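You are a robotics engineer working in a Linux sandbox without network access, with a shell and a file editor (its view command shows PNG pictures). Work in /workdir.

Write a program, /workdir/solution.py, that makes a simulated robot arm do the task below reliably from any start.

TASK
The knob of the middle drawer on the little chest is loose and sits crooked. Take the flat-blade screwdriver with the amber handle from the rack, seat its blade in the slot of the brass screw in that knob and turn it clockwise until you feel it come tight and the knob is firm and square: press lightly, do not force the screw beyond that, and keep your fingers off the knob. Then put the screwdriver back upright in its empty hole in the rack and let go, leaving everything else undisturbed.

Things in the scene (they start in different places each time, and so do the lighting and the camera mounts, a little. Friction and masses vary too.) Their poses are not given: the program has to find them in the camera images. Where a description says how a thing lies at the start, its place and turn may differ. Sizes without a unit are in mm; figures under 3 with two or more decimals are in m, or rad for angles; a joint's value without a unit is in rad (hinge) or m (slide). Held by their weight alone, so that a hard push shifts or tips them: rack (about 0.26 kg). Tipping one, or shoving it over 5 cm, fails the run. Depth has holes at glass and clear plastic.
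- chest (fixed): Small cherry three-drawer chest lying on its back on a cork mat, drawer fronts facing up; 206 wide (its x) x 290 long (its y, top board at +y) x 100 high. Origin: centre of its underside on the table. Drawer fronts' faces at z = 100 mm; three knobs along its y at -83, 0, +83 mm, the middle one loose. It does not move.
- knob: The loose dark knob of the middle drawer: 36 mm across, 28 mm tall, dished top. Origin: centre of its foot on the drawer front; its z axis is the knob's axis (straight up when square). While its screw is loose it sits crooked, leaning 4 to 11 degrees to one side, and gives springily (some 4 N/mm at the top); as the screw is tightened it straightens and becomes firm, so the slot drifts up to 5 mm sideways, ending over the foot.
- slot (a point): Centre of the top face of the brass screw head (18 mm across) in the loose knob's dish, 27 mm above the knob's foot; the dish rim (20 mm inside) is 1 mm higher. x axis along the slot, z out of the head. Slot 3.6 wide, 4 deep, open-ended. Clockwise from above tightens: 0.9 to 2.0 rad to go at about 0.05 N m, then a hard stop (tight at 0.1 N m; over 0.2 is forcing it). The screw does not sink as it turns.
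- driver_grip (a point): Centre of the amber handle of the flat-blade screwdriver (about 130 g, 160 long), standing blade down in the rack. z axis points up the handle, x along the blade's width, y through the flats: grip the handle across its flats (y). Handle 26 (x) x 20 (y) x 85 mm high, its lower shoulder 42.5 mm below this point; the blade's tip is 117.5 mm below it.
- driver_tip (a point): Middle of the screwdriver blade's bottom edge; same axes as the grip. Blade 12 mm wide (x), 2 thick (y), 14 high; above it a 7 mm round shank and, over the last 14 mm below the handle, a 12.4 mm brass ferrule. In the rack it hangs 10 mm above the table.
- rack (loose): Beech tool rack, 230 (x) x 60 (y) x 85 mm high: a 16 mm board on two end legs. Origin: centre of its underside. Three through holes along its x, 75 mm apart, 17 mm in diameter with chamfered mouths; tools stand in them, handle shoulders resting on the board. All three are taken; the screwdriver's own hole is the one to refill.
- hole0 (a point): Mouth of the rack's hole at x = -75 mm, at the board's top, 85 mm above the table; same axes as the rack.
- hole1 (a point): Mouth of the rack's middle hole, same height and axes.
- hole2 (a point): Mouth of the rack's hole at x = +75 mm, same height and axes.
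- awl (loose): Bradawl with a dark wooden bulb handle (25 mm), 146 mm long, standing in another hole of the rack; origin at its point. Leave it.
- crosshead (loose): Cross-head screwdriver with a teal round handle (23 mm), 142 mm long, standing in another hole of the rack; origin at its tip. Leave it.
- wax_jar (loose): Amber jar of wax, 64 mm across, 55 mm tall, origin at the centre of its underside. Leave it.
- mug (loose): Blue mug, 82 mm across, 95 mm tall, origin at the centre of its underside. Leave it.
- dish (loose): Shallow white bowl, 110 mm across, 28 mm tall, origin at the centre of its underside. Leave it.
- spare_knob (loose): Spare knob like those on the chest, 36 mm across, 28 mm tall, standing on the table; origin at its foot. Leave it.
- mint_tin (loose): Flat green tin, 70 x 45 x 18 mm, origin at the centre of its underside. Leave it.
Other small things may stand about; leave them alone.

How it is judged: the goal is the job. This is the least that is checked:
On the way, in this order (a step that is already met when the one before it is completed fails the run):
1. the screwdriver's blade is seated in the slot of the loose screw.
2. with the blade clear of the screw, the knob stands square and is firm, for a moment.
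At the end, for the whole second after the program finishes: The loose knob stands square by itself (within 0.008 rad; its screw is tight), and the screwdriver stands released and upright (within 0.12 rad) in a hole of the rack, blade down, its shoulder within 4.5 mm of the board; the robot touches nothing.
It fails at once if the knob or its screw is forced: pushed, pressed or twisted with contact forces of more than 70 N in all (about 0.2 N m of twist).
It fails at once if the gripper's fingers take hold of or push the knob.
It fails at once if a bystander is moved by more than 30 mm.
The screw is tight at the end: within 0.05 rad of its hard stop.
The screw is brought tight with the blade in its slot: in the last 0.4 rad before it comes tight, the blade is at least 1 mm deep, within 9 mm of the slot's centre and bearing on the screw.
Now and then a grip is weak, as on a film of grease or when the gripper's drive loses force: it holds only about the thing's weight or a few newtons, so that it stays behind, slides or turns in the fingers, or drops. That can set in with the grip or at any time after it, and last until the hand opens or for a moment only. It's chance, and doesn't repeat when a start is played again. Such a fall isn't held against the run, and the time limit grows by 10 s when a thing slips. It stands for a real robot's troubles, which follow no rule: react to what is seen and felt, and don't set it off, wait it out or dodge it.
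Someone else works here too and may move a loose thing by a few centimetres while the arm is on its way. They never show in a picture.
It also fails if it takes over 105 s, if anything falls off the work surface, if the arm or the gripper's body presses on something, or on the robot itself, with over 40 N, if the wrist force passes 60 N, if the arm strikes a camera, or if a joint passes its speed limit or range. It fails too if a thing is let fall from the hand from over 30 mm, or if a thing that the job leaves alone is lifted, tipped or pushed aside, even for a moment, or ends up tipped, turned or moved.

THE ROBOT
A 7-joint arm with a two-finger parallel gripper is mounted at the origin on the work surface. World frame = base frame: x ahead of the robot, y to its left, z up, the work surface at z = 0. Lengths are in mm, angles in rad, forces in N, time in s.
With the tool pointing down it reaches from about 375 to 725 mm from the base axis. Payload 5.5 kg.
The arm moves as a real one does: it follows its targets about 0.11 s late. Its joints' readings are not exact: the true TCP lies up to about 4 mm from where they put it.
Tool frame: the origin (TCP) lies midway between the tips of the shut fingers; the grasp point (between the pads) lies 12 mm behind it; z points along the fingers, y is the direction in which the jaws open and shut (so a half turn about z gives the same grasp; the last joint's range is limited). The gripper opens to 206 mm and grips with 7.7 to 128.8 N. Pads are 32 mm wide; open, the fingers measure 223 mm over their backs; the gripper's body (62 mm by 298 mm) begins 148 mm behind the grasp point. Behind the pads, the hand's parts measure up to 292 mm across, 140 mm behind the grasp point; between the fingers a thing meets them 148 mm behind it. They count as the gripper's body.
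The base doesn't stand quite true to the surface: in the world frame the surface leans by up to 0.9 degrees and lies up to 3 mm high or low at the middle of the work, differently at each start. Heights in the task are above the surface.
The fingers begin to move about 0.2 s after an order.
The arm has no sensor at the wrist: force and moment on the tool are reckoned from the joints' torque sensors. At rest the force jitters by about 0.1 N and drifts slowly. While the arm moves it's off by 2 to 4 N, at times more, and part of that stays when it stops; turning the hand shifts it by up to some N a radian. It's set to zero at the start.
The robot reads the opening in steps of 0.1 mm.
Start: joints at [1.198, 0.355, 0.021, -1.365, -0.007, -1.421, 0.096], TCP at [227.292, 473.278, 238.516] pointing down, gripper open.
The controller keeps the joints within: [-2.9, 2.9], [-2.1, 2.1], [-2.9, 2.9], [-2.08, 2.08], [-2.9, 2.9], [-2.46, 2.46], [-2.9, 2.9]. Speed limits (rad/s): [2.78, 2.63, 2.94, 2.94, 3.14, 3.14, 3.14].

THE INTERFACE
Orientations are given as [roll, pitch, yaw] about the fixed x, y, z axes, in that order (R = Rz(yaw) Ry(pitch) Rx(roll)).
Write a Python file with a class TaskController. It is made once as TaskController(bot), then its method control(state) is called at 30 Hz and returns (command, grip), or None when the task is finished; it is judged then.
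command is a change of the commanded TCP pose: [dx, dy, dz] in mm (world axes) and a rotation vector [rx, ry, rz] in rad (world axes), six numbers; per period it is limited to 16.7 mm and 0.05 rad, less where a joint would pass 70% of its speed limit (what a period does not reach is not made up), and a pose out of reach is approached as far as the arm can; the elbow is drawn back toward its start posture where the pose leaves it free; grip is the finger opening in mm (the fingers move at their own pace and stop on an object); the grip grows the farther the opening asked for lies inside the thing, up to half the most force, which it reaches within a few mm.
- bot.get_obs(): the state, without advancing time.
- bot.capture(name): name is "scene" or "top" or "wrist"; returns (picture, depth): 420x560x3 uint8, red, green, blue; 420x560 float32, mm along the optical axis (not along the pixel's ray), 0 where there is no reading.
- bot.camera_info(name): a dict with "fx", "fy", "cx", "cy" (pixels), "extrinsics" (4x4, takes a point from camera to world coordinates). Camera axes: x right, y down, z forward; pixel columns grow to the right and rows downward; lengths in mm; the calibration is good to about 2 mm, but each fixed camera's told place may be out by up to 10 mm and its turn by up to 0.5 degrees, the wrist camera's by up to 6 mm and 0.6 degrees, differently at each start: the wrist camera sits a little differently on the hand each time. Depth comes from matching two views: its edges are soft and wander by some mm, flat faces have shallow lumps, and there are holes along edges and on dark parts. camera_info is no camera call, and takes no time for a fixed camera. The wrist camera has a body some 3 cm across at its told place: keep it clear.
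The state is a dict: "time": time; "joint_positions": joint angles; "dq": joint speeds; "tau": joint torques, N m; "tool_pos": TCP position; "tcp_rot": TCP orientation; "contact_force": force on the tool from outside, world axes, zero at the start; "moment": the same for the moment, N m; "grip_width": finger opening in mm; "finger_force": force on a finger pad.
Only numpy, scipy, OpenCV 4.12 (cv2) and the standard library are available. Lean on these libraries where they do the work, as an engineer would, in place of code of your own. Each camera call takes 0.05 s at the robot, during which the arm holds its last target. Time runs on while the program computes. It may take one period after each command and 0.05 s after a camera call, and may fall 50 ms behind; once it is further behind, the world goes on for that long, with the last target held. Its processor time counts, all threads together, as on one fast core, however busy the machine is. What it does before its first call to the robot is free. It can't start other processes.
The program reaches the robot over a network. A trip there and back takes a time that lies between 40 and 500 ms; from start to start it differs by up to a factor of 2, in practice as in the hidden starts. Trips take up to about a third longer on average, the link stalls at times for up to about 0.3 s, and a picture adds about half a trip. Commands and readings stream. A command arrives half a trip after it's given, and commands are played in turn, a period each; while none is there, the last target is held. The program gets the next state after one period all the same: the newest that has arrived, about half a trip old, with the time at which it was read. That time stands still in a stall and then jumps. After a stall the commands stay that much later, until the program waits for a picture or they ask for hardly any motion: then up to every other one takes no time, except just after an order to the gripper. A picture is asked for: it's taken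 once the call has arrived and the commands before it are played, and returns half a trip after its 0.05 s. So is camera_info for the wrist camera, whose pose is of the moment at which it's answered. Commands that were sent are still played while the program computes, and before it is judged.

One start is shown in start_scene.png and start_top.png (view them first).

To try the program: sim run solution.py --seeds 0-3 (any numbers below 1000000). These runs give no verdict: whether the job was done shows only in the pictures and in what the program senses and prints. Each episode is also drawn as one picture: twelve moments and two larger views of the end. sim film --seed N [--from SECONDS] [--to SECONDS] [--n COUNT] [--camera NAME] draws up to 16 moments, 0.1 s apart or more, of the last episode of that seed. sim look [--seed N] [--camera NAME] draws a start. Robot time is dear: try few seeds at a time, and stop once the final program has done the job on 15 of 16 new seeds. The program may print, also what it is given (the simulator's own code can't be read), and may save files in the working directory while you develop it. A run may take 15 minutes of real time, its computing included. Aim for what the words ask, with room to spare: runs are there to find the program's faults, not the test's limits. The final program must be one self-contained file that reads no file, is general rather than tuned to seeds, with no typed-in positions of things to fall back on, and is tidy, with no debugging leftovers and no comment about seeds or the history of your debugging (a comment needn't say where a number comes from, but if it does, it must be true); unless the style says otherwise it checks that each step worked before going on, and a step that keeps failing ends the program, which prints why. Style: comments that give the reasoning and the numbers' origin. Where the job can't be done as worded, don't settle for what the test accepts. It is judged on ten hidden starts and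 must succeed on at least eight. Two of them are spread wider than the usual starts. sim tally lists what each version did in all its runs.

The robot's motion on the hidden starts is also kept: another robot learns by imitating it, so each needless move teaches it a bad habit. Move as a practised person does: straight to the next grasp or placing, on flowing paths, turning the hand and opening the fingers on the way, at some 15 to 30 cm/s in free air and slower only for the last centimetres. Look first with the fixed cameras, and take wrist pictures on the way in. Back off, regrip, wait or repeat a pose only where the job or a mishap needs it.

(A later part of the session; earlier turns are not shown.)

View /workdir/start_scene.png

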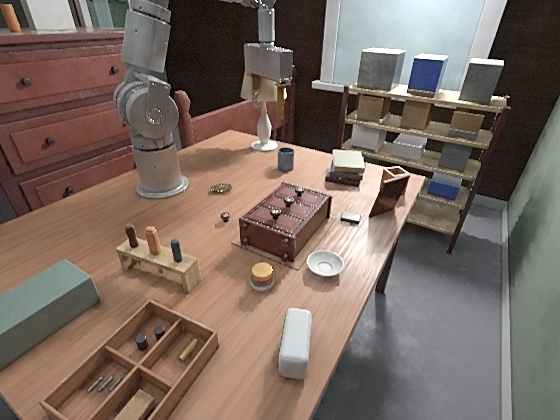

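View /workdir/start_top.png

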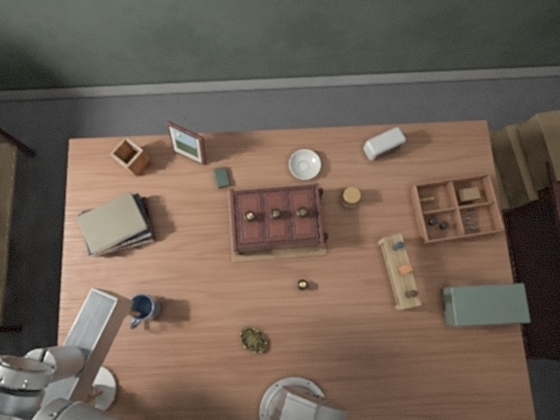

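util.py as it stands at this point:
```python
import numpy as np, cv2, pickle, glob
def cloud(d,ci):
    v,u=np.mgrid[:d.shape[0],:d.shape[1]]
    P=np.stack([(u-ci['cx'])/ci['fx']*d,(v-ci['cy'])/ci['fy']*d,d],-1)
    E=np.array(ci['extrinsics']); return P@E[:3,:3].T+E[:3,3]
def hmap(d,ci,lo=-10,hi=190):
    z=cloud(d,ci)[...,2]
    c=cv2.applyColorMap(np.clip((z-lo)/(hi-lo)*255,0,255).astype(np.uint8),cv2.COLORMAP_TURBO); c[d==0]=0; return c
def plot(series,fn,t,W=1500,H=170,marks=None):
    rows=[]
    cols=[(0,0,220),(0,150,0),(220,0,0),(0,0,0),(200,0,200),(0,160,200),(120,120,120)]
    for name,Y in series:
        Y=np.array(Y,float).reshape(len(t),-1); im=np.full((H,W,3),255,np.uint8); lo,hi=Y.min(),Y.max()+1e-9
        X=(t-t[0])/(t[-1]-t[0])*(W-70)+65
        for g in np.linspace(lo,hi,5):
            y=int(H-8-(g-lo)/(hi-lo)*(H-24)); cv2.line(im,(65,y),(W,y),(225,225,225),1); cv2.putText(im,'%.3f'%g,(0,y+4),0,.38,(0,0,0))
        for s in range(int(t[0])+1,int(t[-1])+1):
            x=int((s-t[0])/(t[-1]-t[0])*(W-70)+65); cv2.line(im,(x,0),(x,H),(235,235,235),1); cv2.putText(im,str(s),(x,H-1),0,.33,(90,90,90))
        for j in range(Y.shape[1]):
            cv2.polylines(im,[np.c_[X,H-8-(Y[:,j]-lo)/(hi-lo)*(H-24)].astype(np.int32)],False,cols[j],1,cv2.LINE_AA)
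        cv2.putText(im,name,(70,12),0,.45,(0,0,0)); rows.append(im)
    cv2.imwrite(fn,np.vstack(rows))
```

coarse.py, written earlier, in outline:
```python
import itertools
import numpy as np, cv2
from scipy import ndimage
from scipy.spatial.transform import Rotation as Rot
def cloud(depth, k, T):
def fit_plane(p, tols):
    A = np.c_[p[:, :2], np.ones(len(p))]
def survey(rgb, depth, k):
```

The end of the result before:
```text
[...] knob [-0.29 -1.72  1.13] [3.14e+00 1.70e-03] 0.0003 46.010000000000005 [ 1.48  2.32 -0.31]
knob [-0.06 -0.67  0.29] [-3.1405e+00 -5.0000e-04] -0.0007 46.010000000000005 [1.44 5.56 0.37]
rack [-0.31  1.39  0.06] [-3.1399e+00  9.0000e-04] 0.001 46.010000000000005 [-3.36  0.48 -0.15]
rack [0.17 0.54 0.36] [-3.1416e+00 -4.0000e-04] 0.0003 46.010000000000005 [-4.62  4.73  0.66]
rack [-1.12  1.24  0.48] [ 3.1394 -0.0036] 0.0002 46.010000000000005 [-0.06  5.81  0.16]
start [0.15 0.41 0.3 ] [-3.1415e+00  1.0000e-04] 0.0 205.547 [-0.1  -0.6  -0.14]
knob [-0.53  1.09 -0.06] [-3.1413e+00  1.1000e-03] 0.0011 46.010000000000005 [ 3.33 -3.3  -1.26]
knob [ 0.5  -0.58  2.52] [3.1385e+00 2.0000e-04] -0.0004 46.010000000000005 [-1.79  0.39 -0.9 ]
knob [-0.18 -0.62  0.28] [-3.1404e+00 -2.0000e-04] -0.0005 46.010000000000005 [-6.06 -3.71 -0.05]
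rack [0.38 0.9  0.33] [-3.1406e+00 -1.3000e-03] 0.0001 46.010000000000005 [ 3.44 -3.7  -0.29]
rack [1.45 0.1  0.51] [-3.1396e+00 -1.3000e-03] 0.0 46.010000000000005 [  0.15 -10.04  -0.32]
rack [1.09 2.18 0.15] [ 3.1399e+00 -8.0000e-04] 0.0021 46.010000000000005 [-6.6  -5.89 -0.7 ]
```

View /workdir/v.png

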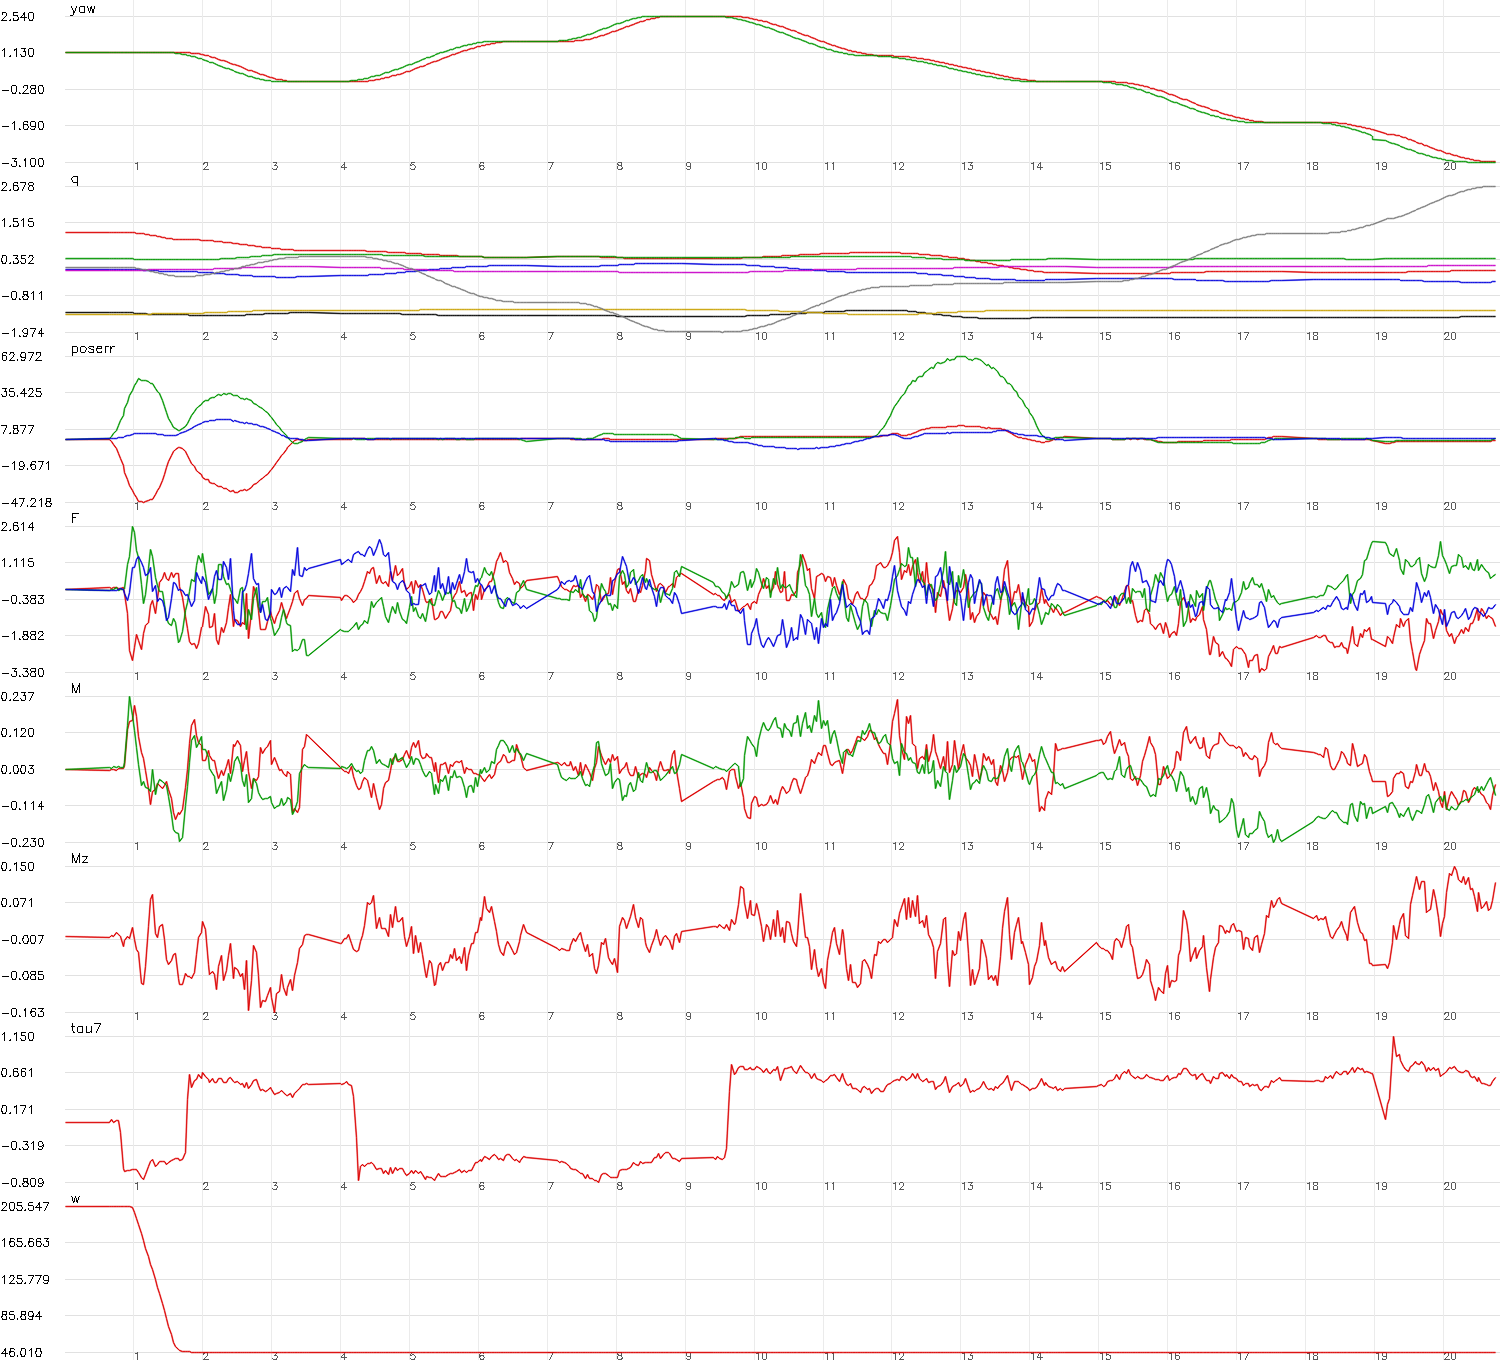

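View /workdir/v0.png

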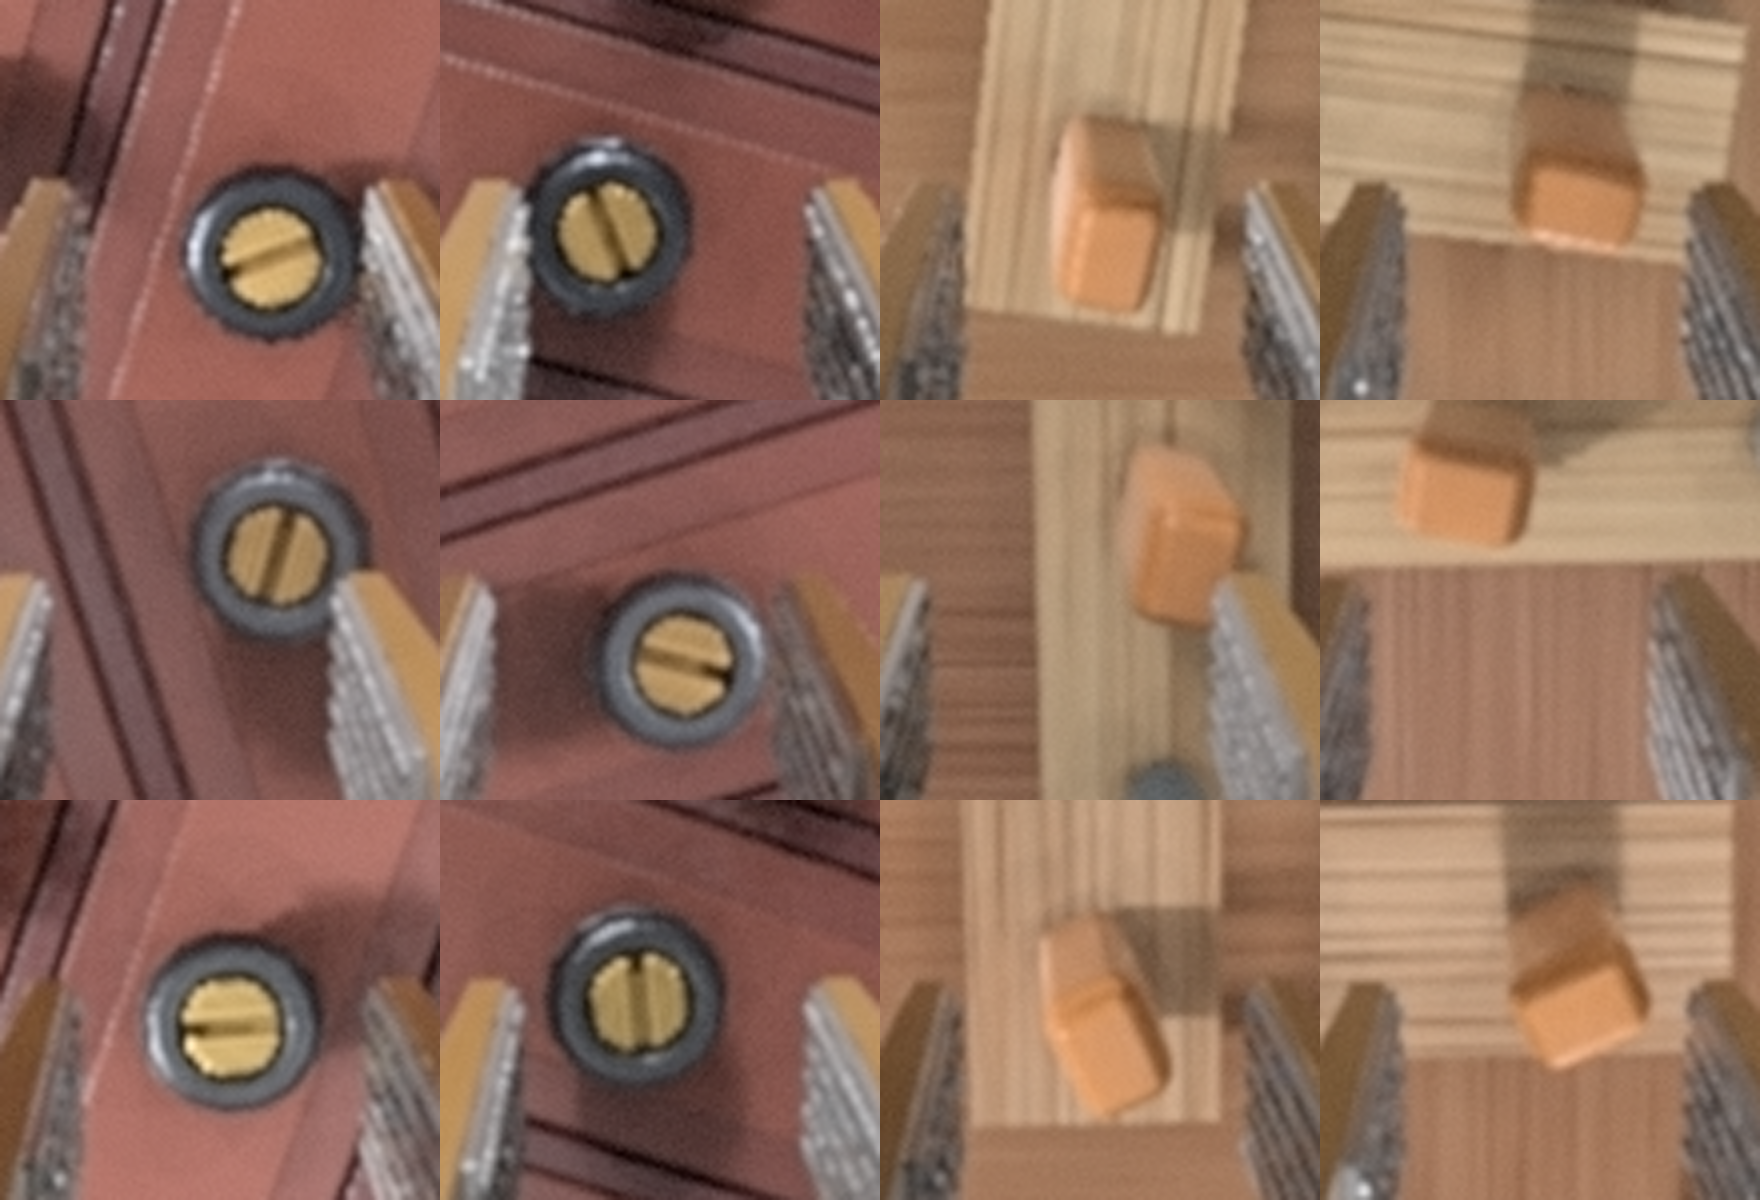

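```bash
cd /workdir; cat > t3.py <<'E'
from util import *
from scipy.spatial.transform import Rotation as Rot
np.set_printoptions(precision=4,suppress=True)
fs=sorted(glob.glob('data/p1*'))
rows=[]
for f in fs:
    log,pics=pickle.load(open(f,'rb'))
    row=[]
    for i in (0,1,4):
        n,im,d,k,st,p,y=pics[i]
        T=np.eye(4); T[:3,:3]=Rot.from_euler('xyz',st['tcp_rot']).as_matrix(); T[:3,3]=st['tool_pos']
        X=np.linalg.inv(T)@k['extrinsics']
        print(X[:3,3],Rot.from_matrix(X[:3,:3]).as_euler('xyz'))
        if i!=1: continue
        P=cloud(d,dict(k,extrinsics=X)); m=(d>0)&(P[...,2]<8)
        Q=P[m]; C=im[m][:,::-1]
        for a,b in ((1,2),(0,2),(1,0)):
            I=np.full((600,600,3),255,np.uint8)
            u=(Q[:,a]*3+300).astype(int); v=(Q[:,b]*3+(560 if b==2 else 300)).astype(int); ok=(u>=0)&(u<600)&(v>=0)&(v<600)
            for g in range(20,600,30): I[g]=220; I[:,g+10 if g<590 else 0]=220
            I[560 if b==2 else 300]=(0,0,255); I[:,300]=(0,0,255)
            I[v[ok],u[ok]]=C[ok]//2; row.append(I)
    rows.append(np.hstack(row))
cv2.imwrite('v.png',np.vstack(rows))
cv2.imwrite('v0.png',cv2.resize(pics[1][1][190:,:,::-1],None,fx=3,fy=3,interpolation=cv2.INTER_CUBIC))
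E
python3 t3.py
```

View /workdir/v.png

View /workdir/v0.png

```text
[  72.8287   -7.6197 -256.9707] [-0.1956 -0.0001  1.5712]
[  72.5639   -7.0298 -257.165 ] [-0.1957 -0.      1.5719]
[  72.343    -7.3619 -257.402 ] [-0.195  -0.      1.5718]
[  72.8396   -7.6202 -256.9643] [-0.1956 -0.0001  1.5712]
[  72.5758   -7.1063 -257.1408] [-0.1955  0.      1.5718]
[  72.6583   -7.3811 -257.3132] [-0.1952  0.0001  1.5718]
[  72.8365   -7.6137 -256.9518] [-0.1956 -0.0001  1.5712]
[  72.7514   -7.188  -257.4517] [-0.195  -0.0003  1.572 ]
[  72.6951   -7.3656 -257.015 ] [-0.1957  0.0002  1.5716]
```

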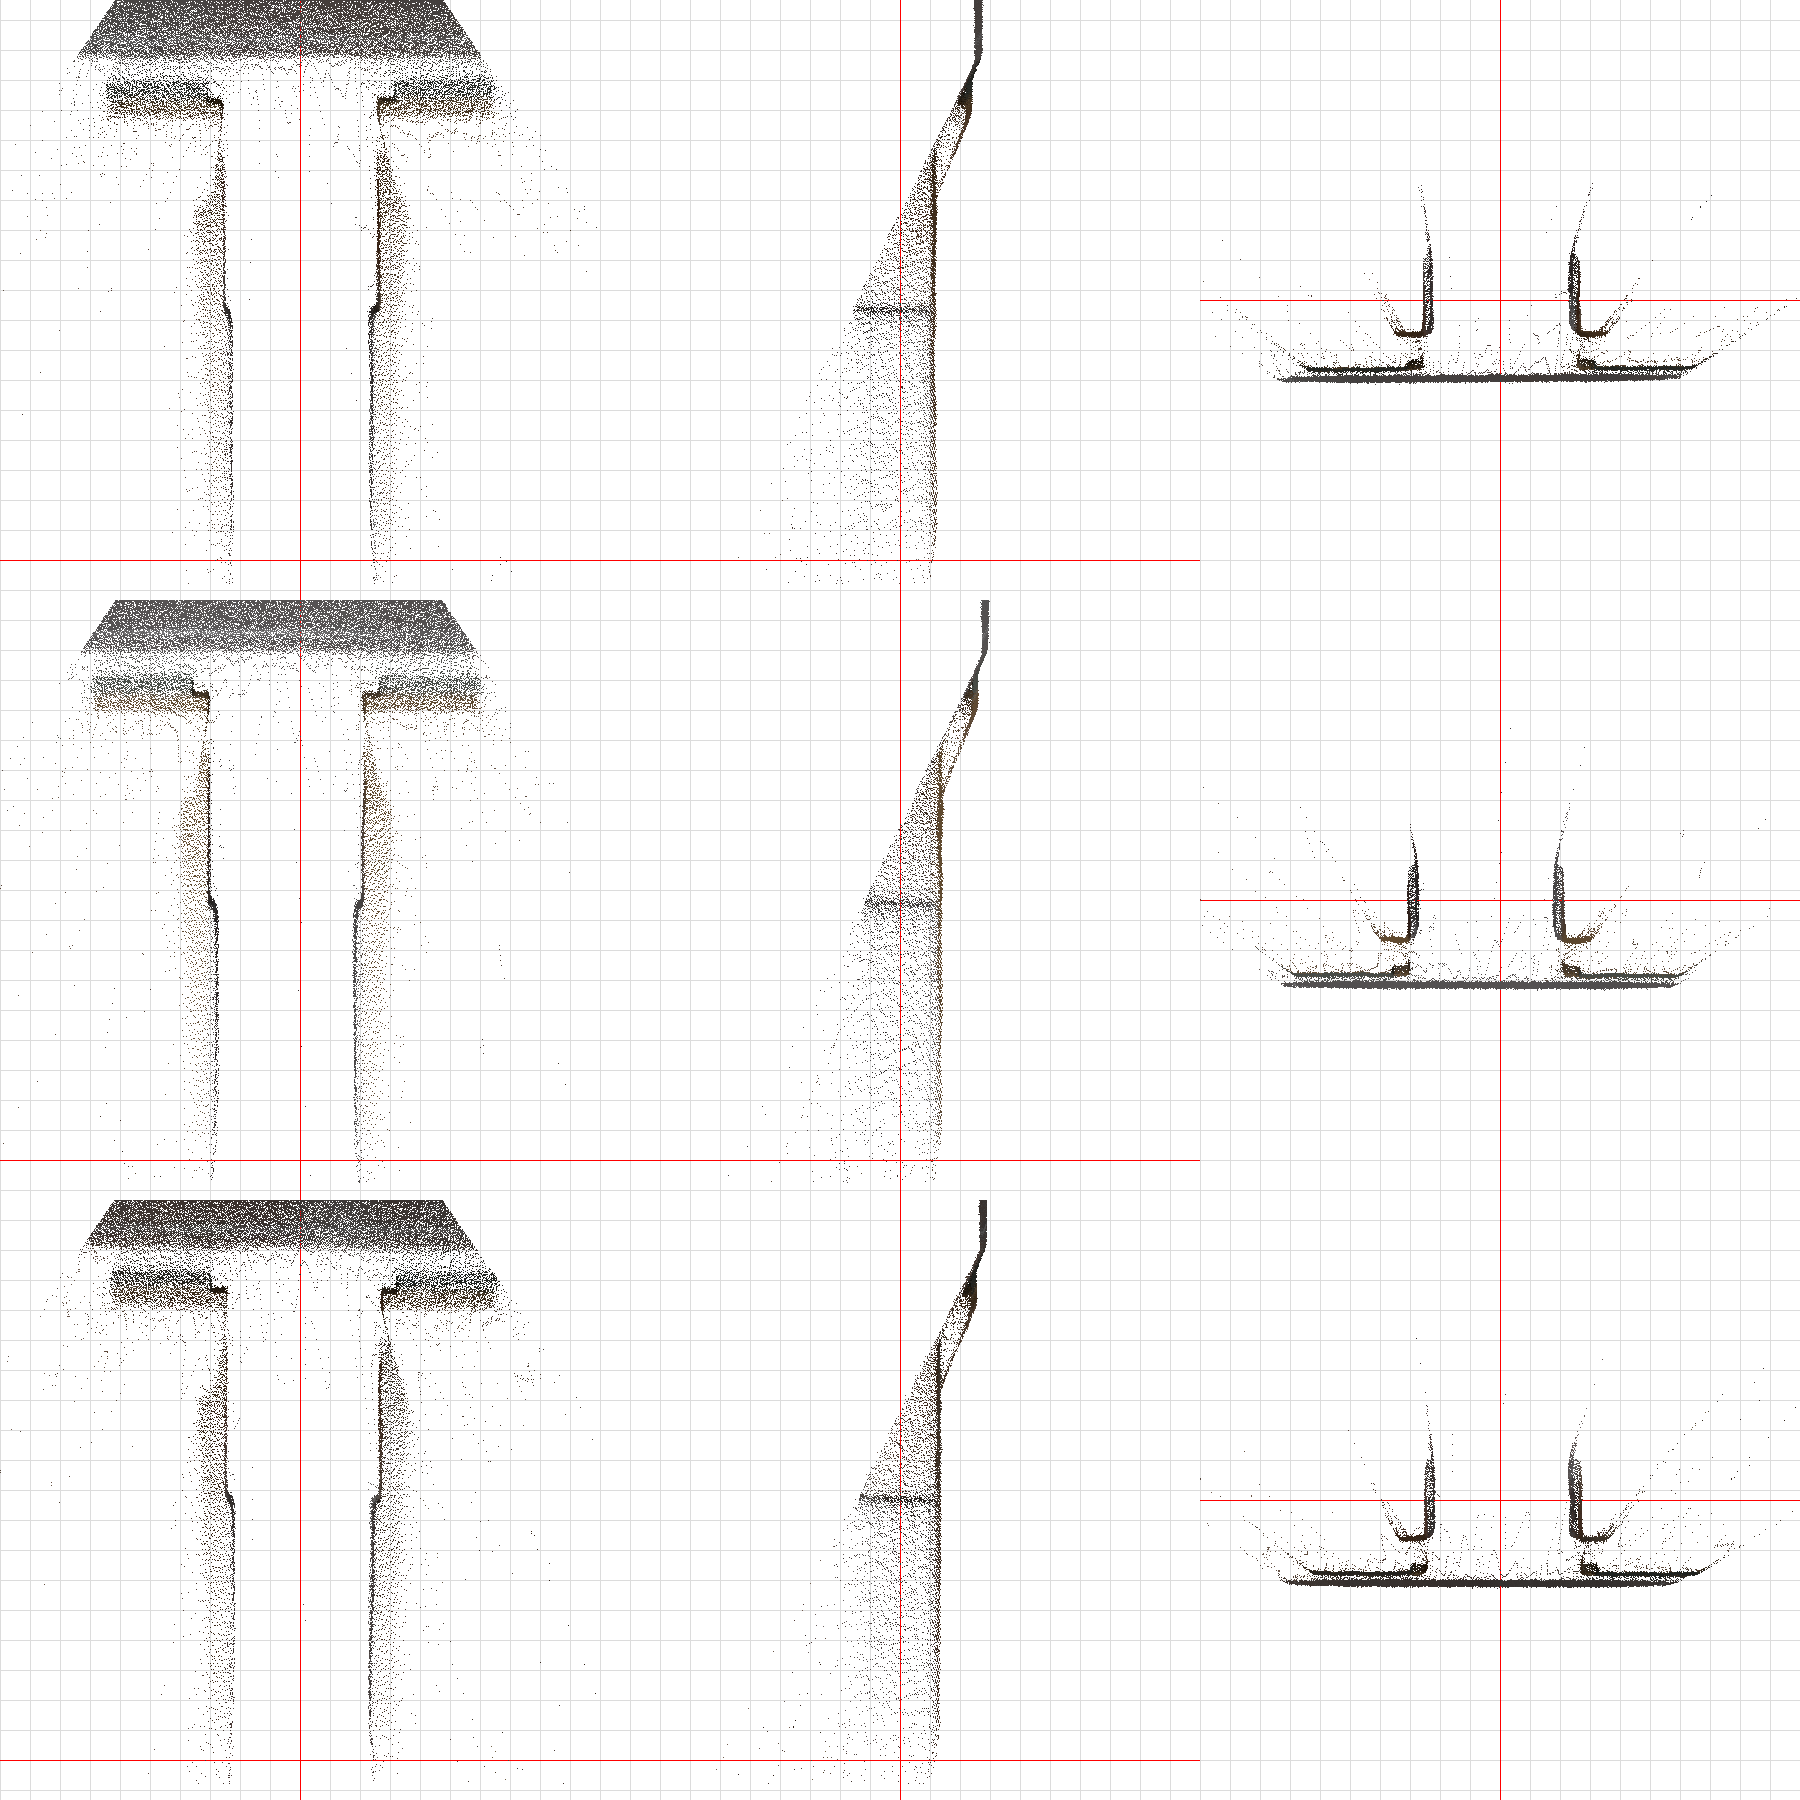

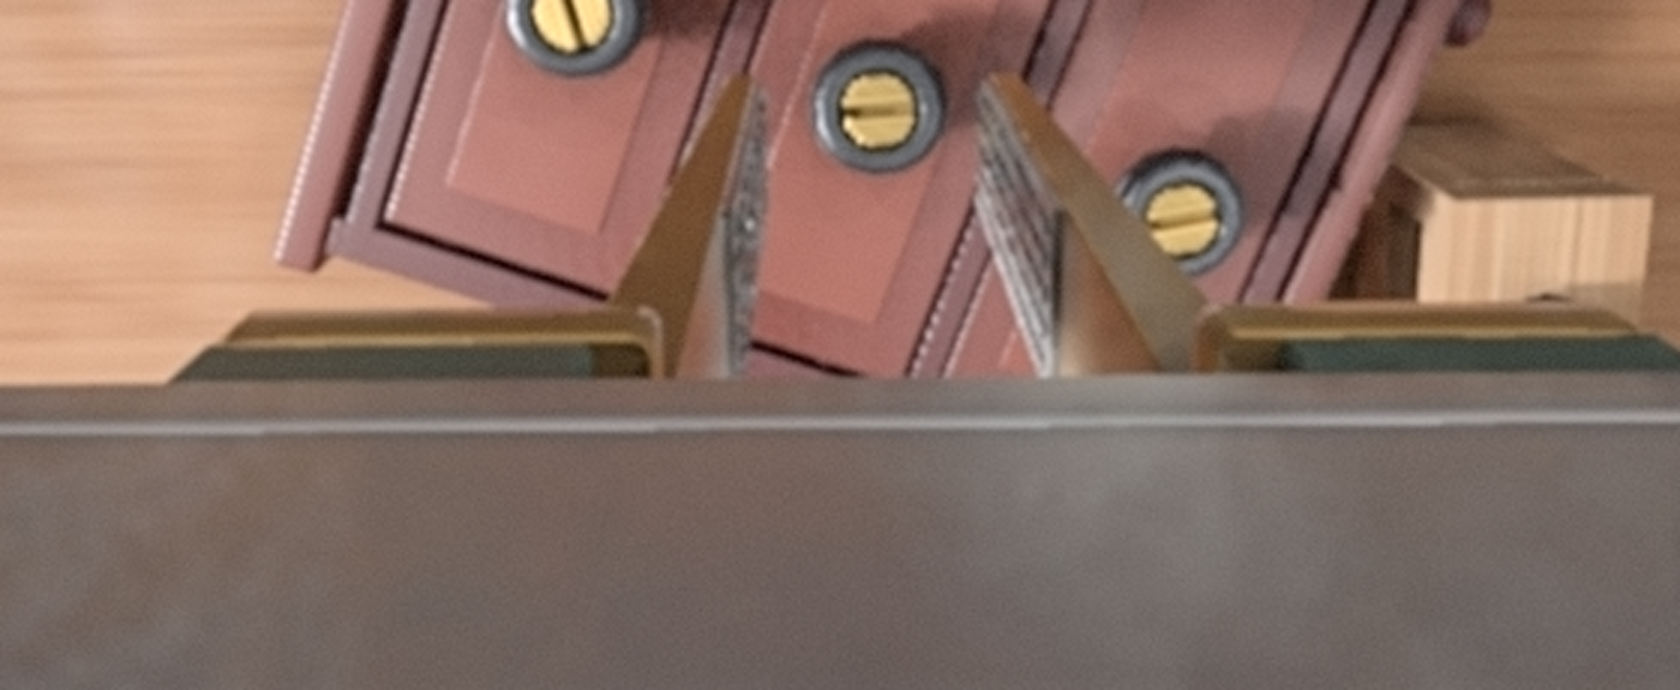

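```bash
cd /workdir; cat > perc.py <<'E'
from coarse import *
from scipy.optimize import least_squares
from scipy.special import ndtr
def pose(st):
    T=np.eye(4); T[:3,:3]=Rot.from_euler('xyz',st['tcp_rot']).as_matrix(); T[:3,3]=st['tool_pos']; return T
def project(P,k,T):
    c=(P-T[:3,3])@T[:3,:3]
    return np.stack([c[...,0]/c[...,2]*k['fx']+k['cx'],c[...,1]/c[...,2]*k['fy']+k['cy']],-1)
def rectify(img,k,T,centre,half,res):
    g=np.arange(-half,half+res/2,res); X,Y=np.meshgrid(g,g)
    uv=project(np.dstack([X,Y,0*X])+centre,k,T).astype(np.float32)
    return cv2.remap(img.astype(np.float32),uv[...,0],uv[...,1],cv2.INTER_CUBIC),X,Y
def heads(rgb,depth,k,T):
    P=cloud(depth,k,T); f=rgb.astype(np.float32); s=f.sum(2)+1
    m=((f[...,1]-f[...,2])/s>0.09)&(depth>0)&(np.abs(P[...,2]-127)<14)
    lab,n=ndimage.label(cv2.dilate(m.astype(np.uint8),np.ones((5,5))))
    out=[]
    for i,sl in enumerate(ndimage.find_objects(lab),1):
        mm=(lab[sl]==i)&m[sl]
        if mm.sum()>120: q=P[sl][mm]; out.append(np.r_[q[:,:2].mean(0),np.median(q[:,2])])
    return out
def fit_head(rgb,depth,k,T,c):
    f=rgb.astype(np.float32); I,X,Y=rectify(f[...,0]+f[...,1]-f[...,2]*1.3,k,T,c,12.5,.5)
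    m=np.hypot(X,Y)<12; I,X,Y=I[m],X[m],Y[m]
    def res(p):
        x,y,a,r=p; dx,dy=X-x,Y-y
        disc=ndtr((r-np.hypot(dx,dy))/.8); n=-dx*np.sin(a)+dy*np.cos(a); l=dx*np.cos(a)+dy*np.sin(a)
        band=disc*(ndtr((n+1.8)/.8)-ndtr((n-1.8)/.8))
        A=np.c_[np.ones_like(X),disc,band,band*n,band*l,band*l*l]
        return A@np.linalg.lstsq(A,I,rcond=None)[0]-I
    a0=min(np.arange(0,np.pi,.2),key=lambda a:np.sum(res([0,0,a,9])**2))
    r=least_squares(res,[0,0,a0,9],x_scale=[1,1,.1,1],max_nfev=12)
    return c+[r.x[0],r.x[1],0],r.x[2]%np.pi,r.x[3],1-np.var(r.fun)/np.var(I)
def calib(depth,k,X0,w,verbose=False):
    P=cloud(depth,k,X0)[depth>0]; P=P[(P[:,2]<0)].astype(float)
    D=np.eye(4)
    x,y,z=P.T
    y0=0
    pad=(z>-75)&(z<-15)&(x<5)&(x>-15)
    y0=(np.median(y[pad&(y>0)])+np.median(y[pad&(y<0)]))/2; ay=np.abs(y-y0)-w/2
    out={}
    def pl(m,ax,o1,o2,c1,c2):
        A=np.c_[np.ones(m.sum()),P[m,o1]-c1,P[m,o2]-c2]; b=P[m,ax]; kk=np.abs(b-np.median(b))<3
        for t in (1.5,1,.8):
            c=np.linalg.lstsq(A[kk],b[kk],rcond=None)[0]; kk=np.abs(A@c-b)<t
        return np.r_[c[0],c[1:]*1000,kk.sum(),np.std((A@c-b)[kk])]
    out['body']=pl((z<-175)&(np.abs(y)<45),0,1,2,0,-185)
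    out['front']=pl((z>-115)&(z<-20)&(ay>4)&(ay<7.5)&(x>5),0,1,2,0,-70)
    xf=out['front'][0]
    for s in (1,-1):
        out['pad%d'%s]=pl((z>-75)&(z<-15)&(x<xf-6)&(x>xf-24)&(s*y>0),1,0,2,0,-45)
        out['in%d'%s]=pl((z>-135)&(z<-92)&(x<xf-5)&(s*y>0),1,0,2,0,-110)
    return out
if __name__=='__main__':
    import pickle,glob,time
    np.set_printoptions(precision=3,suppress=True,linewidth=150)
    for f in sorted(glob.glob('data/p1*')):
        log,pics=pickle.load(open(f,'rb')); X0=np.linalg.inv(pose(pics[0][4]))@pics[0][3]['extrinsics']
        A=[];b=[]
        for n,im,d,k,st,p,y in pics[1:4]:
            T=pose(st)@X0; hs=heads(im,d,k,T); c=min(hs,key=lambda h:np.linalg.norm(h[:2]-p[:2]))
            t=time.time(); r=fit_head(im,d,k,T,c); print(r,time.time()-t)
            A.append(np.c_[np.eye(2),pose(st)[:2,:2]]); b.append(r[0][:2])
        A=np.vstack(A); b=np.concatenate(b); s=np.linalg.lstsq(A,b,rcond=None)[0]; print('axis in told frame',s[2:],A@s-b)
        for i in (1,2,4,5):
            for kk,v in calib(pics[i][2],pics[i][3],X0,46).items(): print('  ',kk,v,end='')
            print()
E
OMP_NUM_THREADS=1 python3 perc.py
```

```text
(array([487.711, 211.554, 123.445]), np.float64(1.9332896909822237), np.float64(9.421034746501062), np.float64(0.9807154057454264)) 0.030626296997070312
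(array([493.504, 210.674, 122.944]), np.float64(1.949171760215297), np.float64(9.367362082446789), np.float64(0.969742947817004)) 0.017200231552124023
(array([495.672, 211.942, 122.857]), np.float64(1.9357656101391543), np.float64(9.340766393591956), np.float64(0.9489880451746787)) 0.016757965087890625
axis in told frame [-3.578  1.569] [ 0.398  0.225 -0.251 -0.903 -0.147  0.678]
   body [   26.412    -5.716     1.196 39012.        0.35 ]   front [ 11.634  -1.049   2.151 932.      0.335]   pad1 [ 23.178  -8.071  -3.215 463.      0.331]   in1 [ 25.565 -37.649  -0.283 383.      0.246]   pad-1 [-23.381   5.13   -2.197 244.      0.257]   in-1 [-25.841  11.396  -5.434 186.      0.204]
   body [   26.402    -5.206     0.837 39019.        0.351]   front [ 11.73   -5.969   5.524 903.      0.327]   pad1 [ 23.365  27.627  -4.153 512.      0.344]   in1 [ 25.414 -24.976   2.549 383.      0.258]   pad-1 [-23.185  32.739  10.98  251.      0.178]   in-1 [-25.663 -36.012 -23.083 185.      0.163]
   body [   26.423    -5.049     2.284 39183.        0.351]   front [ 11.661  -2.097   1.772 931.      0.315]   pad1 [ 23.289  -7.005  -2.942 475.      0.351]   in1 [ 25.24  -13.712   7.751 370.      0.19 ]   pad-1 [-23.111  22.722  12.614 242.      0.149]   in-1 [-25.863  -9.523 -21.667 179.      0.221]
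   body [   26.404    -5.419    -0.146 39093.        0.349]   front [ 11.677  -1.818   5.452 953.      0.295]   pad1 [ 23.136   8.675  -1.949 492.      0.209]   in1 [ 25.286  29.873  27.685 374.      0.179]   pad-1 [-23.108  44.483  18.317 249.      0.245]   in-1 [-25.584 -24.595 -23.716 174.      0.194]
(array([463.159,  72.316, 125.701]), np.float64(2.859566608972638), np.float64(9.106533396255301), np.float64(0.9772571730017484)) 0.02066636085510254
(array([461.441,  65.101, 125.706]), np.float64(2.8811070264037757), np.float64(9.218742014346832), np.float64(0.9752052556071451)) 0.021886348724365234
(array([465.884,  61.562, 125.448]), np.float64(2.8664631122159774), np.float64(9.00373516034916), np.float64(0.9574644850689862)) 0.018978357315063477
axis in told frame [-2.868 -4.889] [ 0.188  0.109 -0.114 -0.43  -0.073  0.321]
   body [   28.665     2.826    -2.545 44220.        0.345]   front [ 13.673   2.35   -0.071 887.      0.343]   pad1 [ 17.802 -19.961   2.579 373.      0.247]   in1 [ 20.419  30.082  -4.252 318.      0.231]   pad-1 [-28.166   0.608   0.105 318.      0.303]   in-1 [-30.976  31.784   2.559 252.      0.223]
   body [   28.659     2.837    -2.327 44114.        0.345]   front [ 13.758   0.174   1.323 884.      0.297]   pad1 [ 17.733 -32.246  -8.625 376.      0.237]   in1 [ 20.575  38.316  -5.109 341.      0.166]   pad-1 [-28.416 -22.581   5.183 352.      0.332]   in-1 [-30.698 -15.096 -25.264 254.      0.161]
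   body [   28.655     2.959    -2.884 44153.        0.346]   front [ 13.804   1.277  -0.654 898.      0.303]   pad1 [ 17.727 -22.217  -3.418 382.      0.22 ]   in1 [ 20.308  45.018   7.331 333.      0.204]   pad-1 [-28.379 -22.005  -1.635 331.      0.259]   in-1 [-30.876   9.682  -5.541 262.      0.24 ]
   body [   28.648     2.574    -3.672 44138.        0.343]   front [ 13.731   4.01   -0.703 911.      0.291]   pad1 [ 17.76  -28.566  -2.824 376.      0.217]   in1 [ 20.387  24.591  -4.92  334.      0.214]   pad-1 [-28.316  -8.209   8.927 347.      0.319]   in-1 [-30.881  17.424  -3.784 252.      0.203]
(array([617.228,  32.795, 129.029]), np.float64(1.6246435278649831), np.float64(9.424700755452674), np.float64(0.9673630972355778)) 0.0236053466796875
(array([622.028,  31.208, 129.108]), np.float64(1.65600945059055), np.float64(9.29592267018698), np.float64(0.957498873019224)) 0.027004241943359375
(array([624.824,  32.131, 129.646]), np.float64(1.6741455024485576), np.float64(9.19539685670579), np.float64(0.9744348918992526)) 0.028784990310668945
axis in told frame [-3.581  0.897] [ 0.295  0.273 -0.033 -0.821 -0.262  0.549]
   body [   27.837     2.842    -2.488 42164.        0.347]   front [ 12.944   4.221   0.035 912.      0.317]   pad1 [ 23.499  39.08  -18.95  575.      0.297]   in1 [ 26.361  -2.655  14.507 432.      0.272]   pad-1 [-22.467   5.787  -4.655 203.      0.226]   in-1 [-24.979 -14.68  -14.003 235.      0.261]
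   body [   27.831     2.954    -2.395 42094.        0.349]   front [ 13.042  -0.93   -1.931 906.      0.351]   pad1 [ 23.3    20.973 -13.652 521.      0.268]   in1 [ 26.329  26.053  12.588 453.      0.199]   pad-1 [-22.606 -19.254 -16.98  195.      0.203]   in-1 [-25.021 -10.869 -15.212 233.      0.187]
   body [   27.826     3.038    -3.456 42184.        0.348]   front [ 12.926   2.11   -3.624 913.      0.336]   pad1 [ 23.505  12.567 -16.605 529.      0.287]   in1 [ 26.443  22.98   11.871 445.      0.215]   pad-1 [-22.609 -17.942 -12.675 215.      0.204]   in-1 [-24.888 -25.665 -28.199 222.      0.213]
   body [   27.828     3.158    -2.202 42086.        0.347]   front [ 12.909   3.917  -1.03  906.      0.34 ]   pad1 [ 23.578  29.343 -14.018 555.      0.26 ]   in1 [ 26.43   18.745  13.26  431.      0.228]   pad-1 [-22.627  11.817  -8.21  187.      0.228]   in-1 [-24.904  -9.549 -11.756 240.      0.139]
```

```bash
cd /workdir; sed -i '/^def calib/,$d' perc.py; cat >> perc.py <<'E'
def calib(depth,k,X0,w):
    Q=cloud(depth,k,X0)[depth>0]; Q=Q[Q[:,2]<0].astype(float)
    Q=Q[(Q[:,2]>-140)|(np.arange(len(Q))%25==0)]
    D=np.eye(4); 
    x,y,z=Q.T; pad=(z>-75)&(z<-15)&(x<5)&(x>-15)
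    D[1,3]=-(np.median(y[pad&(y>0)])+np.median(y[pad&(y<0)]))/2; D[0,3]=31-np.median(x[z<-175])
    for tol in (2,1,.8):
        P=Q@D[:3,:3].T+D[:3,3]; x,y,z=P.T; side=np.sign(y); out=np.abs(y)-w/2
        faces=[((z<-175)&(np.abs(y)<45),0,31+0*x),((z>-115)&(z<-20)&(out>4)&(out<7.5),0,16+0*x),
               ((z>-75)&(z<-15)&(x<10)&(x>-8),1,side*(w/2+.1)),((z>-135)&(z<-92)&(x<11),1,side*(w/2+2.6))]
        A=[];b=[]
        for m,ax,val in faces:
            e=val-P[:,ax]; m=m&(np.abs(e)<tol); n=np.eye(3)[ax]
            A.append(np.c_[np.tile(n[:2],(m.sum(),1)),np.cross(P[m],n)]); b.append(e[m])
        s=np.linalg.lstsq(np.vstack(A),np.concatenate(b),rcond=None)[0]
        S=np.eye(4); S[:3,:3]=Rot.from_rotvec(s[2:]).as_matrix(); S[:2,3]=s[:2]; D=S@D
    return D
def fit_handle(rgb,depth,k,T,guess):
    P=cloud(depth,k,T); f=rgb.astype(np.float32)
    m=(depth>0)&(P[...,2]>135)&(P[...,2]<182)&(np.hypot(P[...,0]-guess[0],P[...,1]-guess[1])<70)&((f[...,0]-f[...,1])/(f.sum(2)+1)>.1)&(f[...,0]-f[...,2]>50)
    lab,n=ndimage.label(m); q=P[lab==1+np.argmax(np.bincount(lab.ravel())[1:])]
    top=np.median(q[q[:,2]>np.percentile(q[:,2],80)-4,2]); c=np.r_[q[q[:,2]>top-4,:2].mean(0),top]
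    z=np.where(depth>0,P[...,2],np.nan)
    Z,X,Y=rectify(np.nan_to_num((np.abs(z-top)<5)*1.),k,T,c,22,.75)
    def res(p):
        x,y,a,hx,hy=p; dx,dy=X-x,Y-y
        return (ndtr((hx-np.abs(dx*np.cos(a)+dy*np.sin(a)))/1.)*ndtr((hy-np.abs(-dx*np.sin(a)+dy*np.cos(a)))/1.)-Z).ravel()
    a0=min(np.arange(0,np.pi,.2),key=lambda a:np.sum(res([0,0,a,12.5,9.5])**2))
    r=least_squares(res,[0,0,a0,12.5,9.5],x_scale=[1,1,.1,1,1],max_nfev=12)
    return c+[r.x[0],r.x[1],0],r.x[2]%np.pi,r.x[3:]
E
cat > t4.py <<'E'
from perc import *
import pickle,glob,time
np.set_printoptions(precision=3,suppress=True,linewidth=150)
for f in sorted(glob.glob('data/p1*')):
    log,pics=pickle.load(open(f,'rb')); X0=np.linalg.inv(pose(pics[0][4]))@pics[0][3]['extrinsics']
    for n,im,d,k,st,p,y in pics[1:]:
        D=calib(d,k,X0,46); T=pose(st)@D@X0
        print(D[:3,3],Rot.from_matrix(D[:3,:3]).as_rotvec()*1e3,end=' ')
        if n=='knob':
            hs=heads(im,d,k,T); c=min(hs,key=lambda h:np.linalg.norm(h[:2]-p[:2])); print(fit_head(im,d,k,T,c)[:2])
        else: print(fit_handle(im,d,k,T,p))
E
OMP_NUM_THREADS=1 python3 t4.py
```

```text
[ 4.234 -0.046  0.009] [ 1.569 -1.889 -3.448] (array([491.893, 211.625, 123.453]), np.float64(1.9373378527800247))
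[ 4.098 -0.221  0.012] [ 4.093 -2.604 -5.627] (array([493.142, 214.589, 123.005]), np.float64(1.9550160122792275))
[ 4.365 -0.282  0.006] [ 5.396 -1.177 -4.389] (array([491.846, 213.914, 122.909]), np.float64(1.9405735243751059))
[ 4.186 -0.437  0.009] [ 7.321 -1.97  -3.811] (array([ 431.148, -184.405,  162.742]), np.float64(2.9538494478528405), array([9.927, 7.622]))
[ 4.162 -0.116  0.011] [ 2.786 -2.332 -3.989] (array([ 429.178, -186.529,  162.222]), np.float64(2.8339578119410307), array([9.909, 7.621]))
[ 4.539 -0.285  0.001] [ 5.124 -0.188 -4.163] (array([ 427.939, -185.345,  162.849]), np.float64(3.0102031041386543), array([9.251, 7.103]))
[ 2.337  5.213 -0.003] [-0.516  0.114  2.842] (array([465.47 ,  67.062, 125.71 ]), np.float64(2.856431352511958))
[ 2.19   5.515 -0.021] [-4.382 -0.741  1.489] (array([467.134,  67.247, 125.772]), np.float64(2.8787977349049316))
[ 2.31   5.288 -0.009] [-1.717 -0.07   1.883] (array([466.98 ,  67.276, 125.443]), np.float64(2.8646881569538976))
[ 2.116  5.438 -0.012] [-2.678 -1.022  2.772] (array([ 562.49 , -321.382,  169.595]), np.float64(2.843312064993317), array([10.178,  6.639]))
[ 2.227  5.378 -0.009] [-1.85  -0.481  3.529] (array([ 562.56 , -324.057,  168.926]), np.float64(3.0089571135321123), array([9.943, 7.67 ]))
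[2.368 5.125 0.001] [0.305 0.216 2.032] (array([ 561.244, -320.201,  169.236]), np.float64(3.0947203967736554), array([9.555, 4.609]))
[ 3.002 -0.168  0.005] [-5.588 -0.726  3.42 ] (array([620.194,  32.757, 129.044]), np.float64(1.6199760419412959))
[2.824 0.102 0.009] [-8.15  -1.701  1.296] (array([622.485,  33.958, 129.062]), np.float64(1.6545967448877439))
[ 3.003 -0.061  0.005] [-7.317 -0.66   1.997] (array([622.508,  34.01 , 129.615]), np.float64(1.6711874964147582))
[ 3.053 -0.117  0.005] [-7.021 -0.363  3.184] (array([ 393.786, -174.626,  170.564]), np.float64(0.4342122040741794), array([9.584, 7.587]))
[ 3.096 -0.14   0.004] [-6.71  -0.248  3.577] (array([ 392.472, -176.097,  170.716]), np.float64(0.38322696634255654), array([10.218,  7.025]))
[ 3.085 -0.139  0.003] [-5.74  -0.242  4.198] (array([ 391.778, -174.631,  170.427]), np.float64(0.4647100697845898), array([9.256, 7.521]))
```

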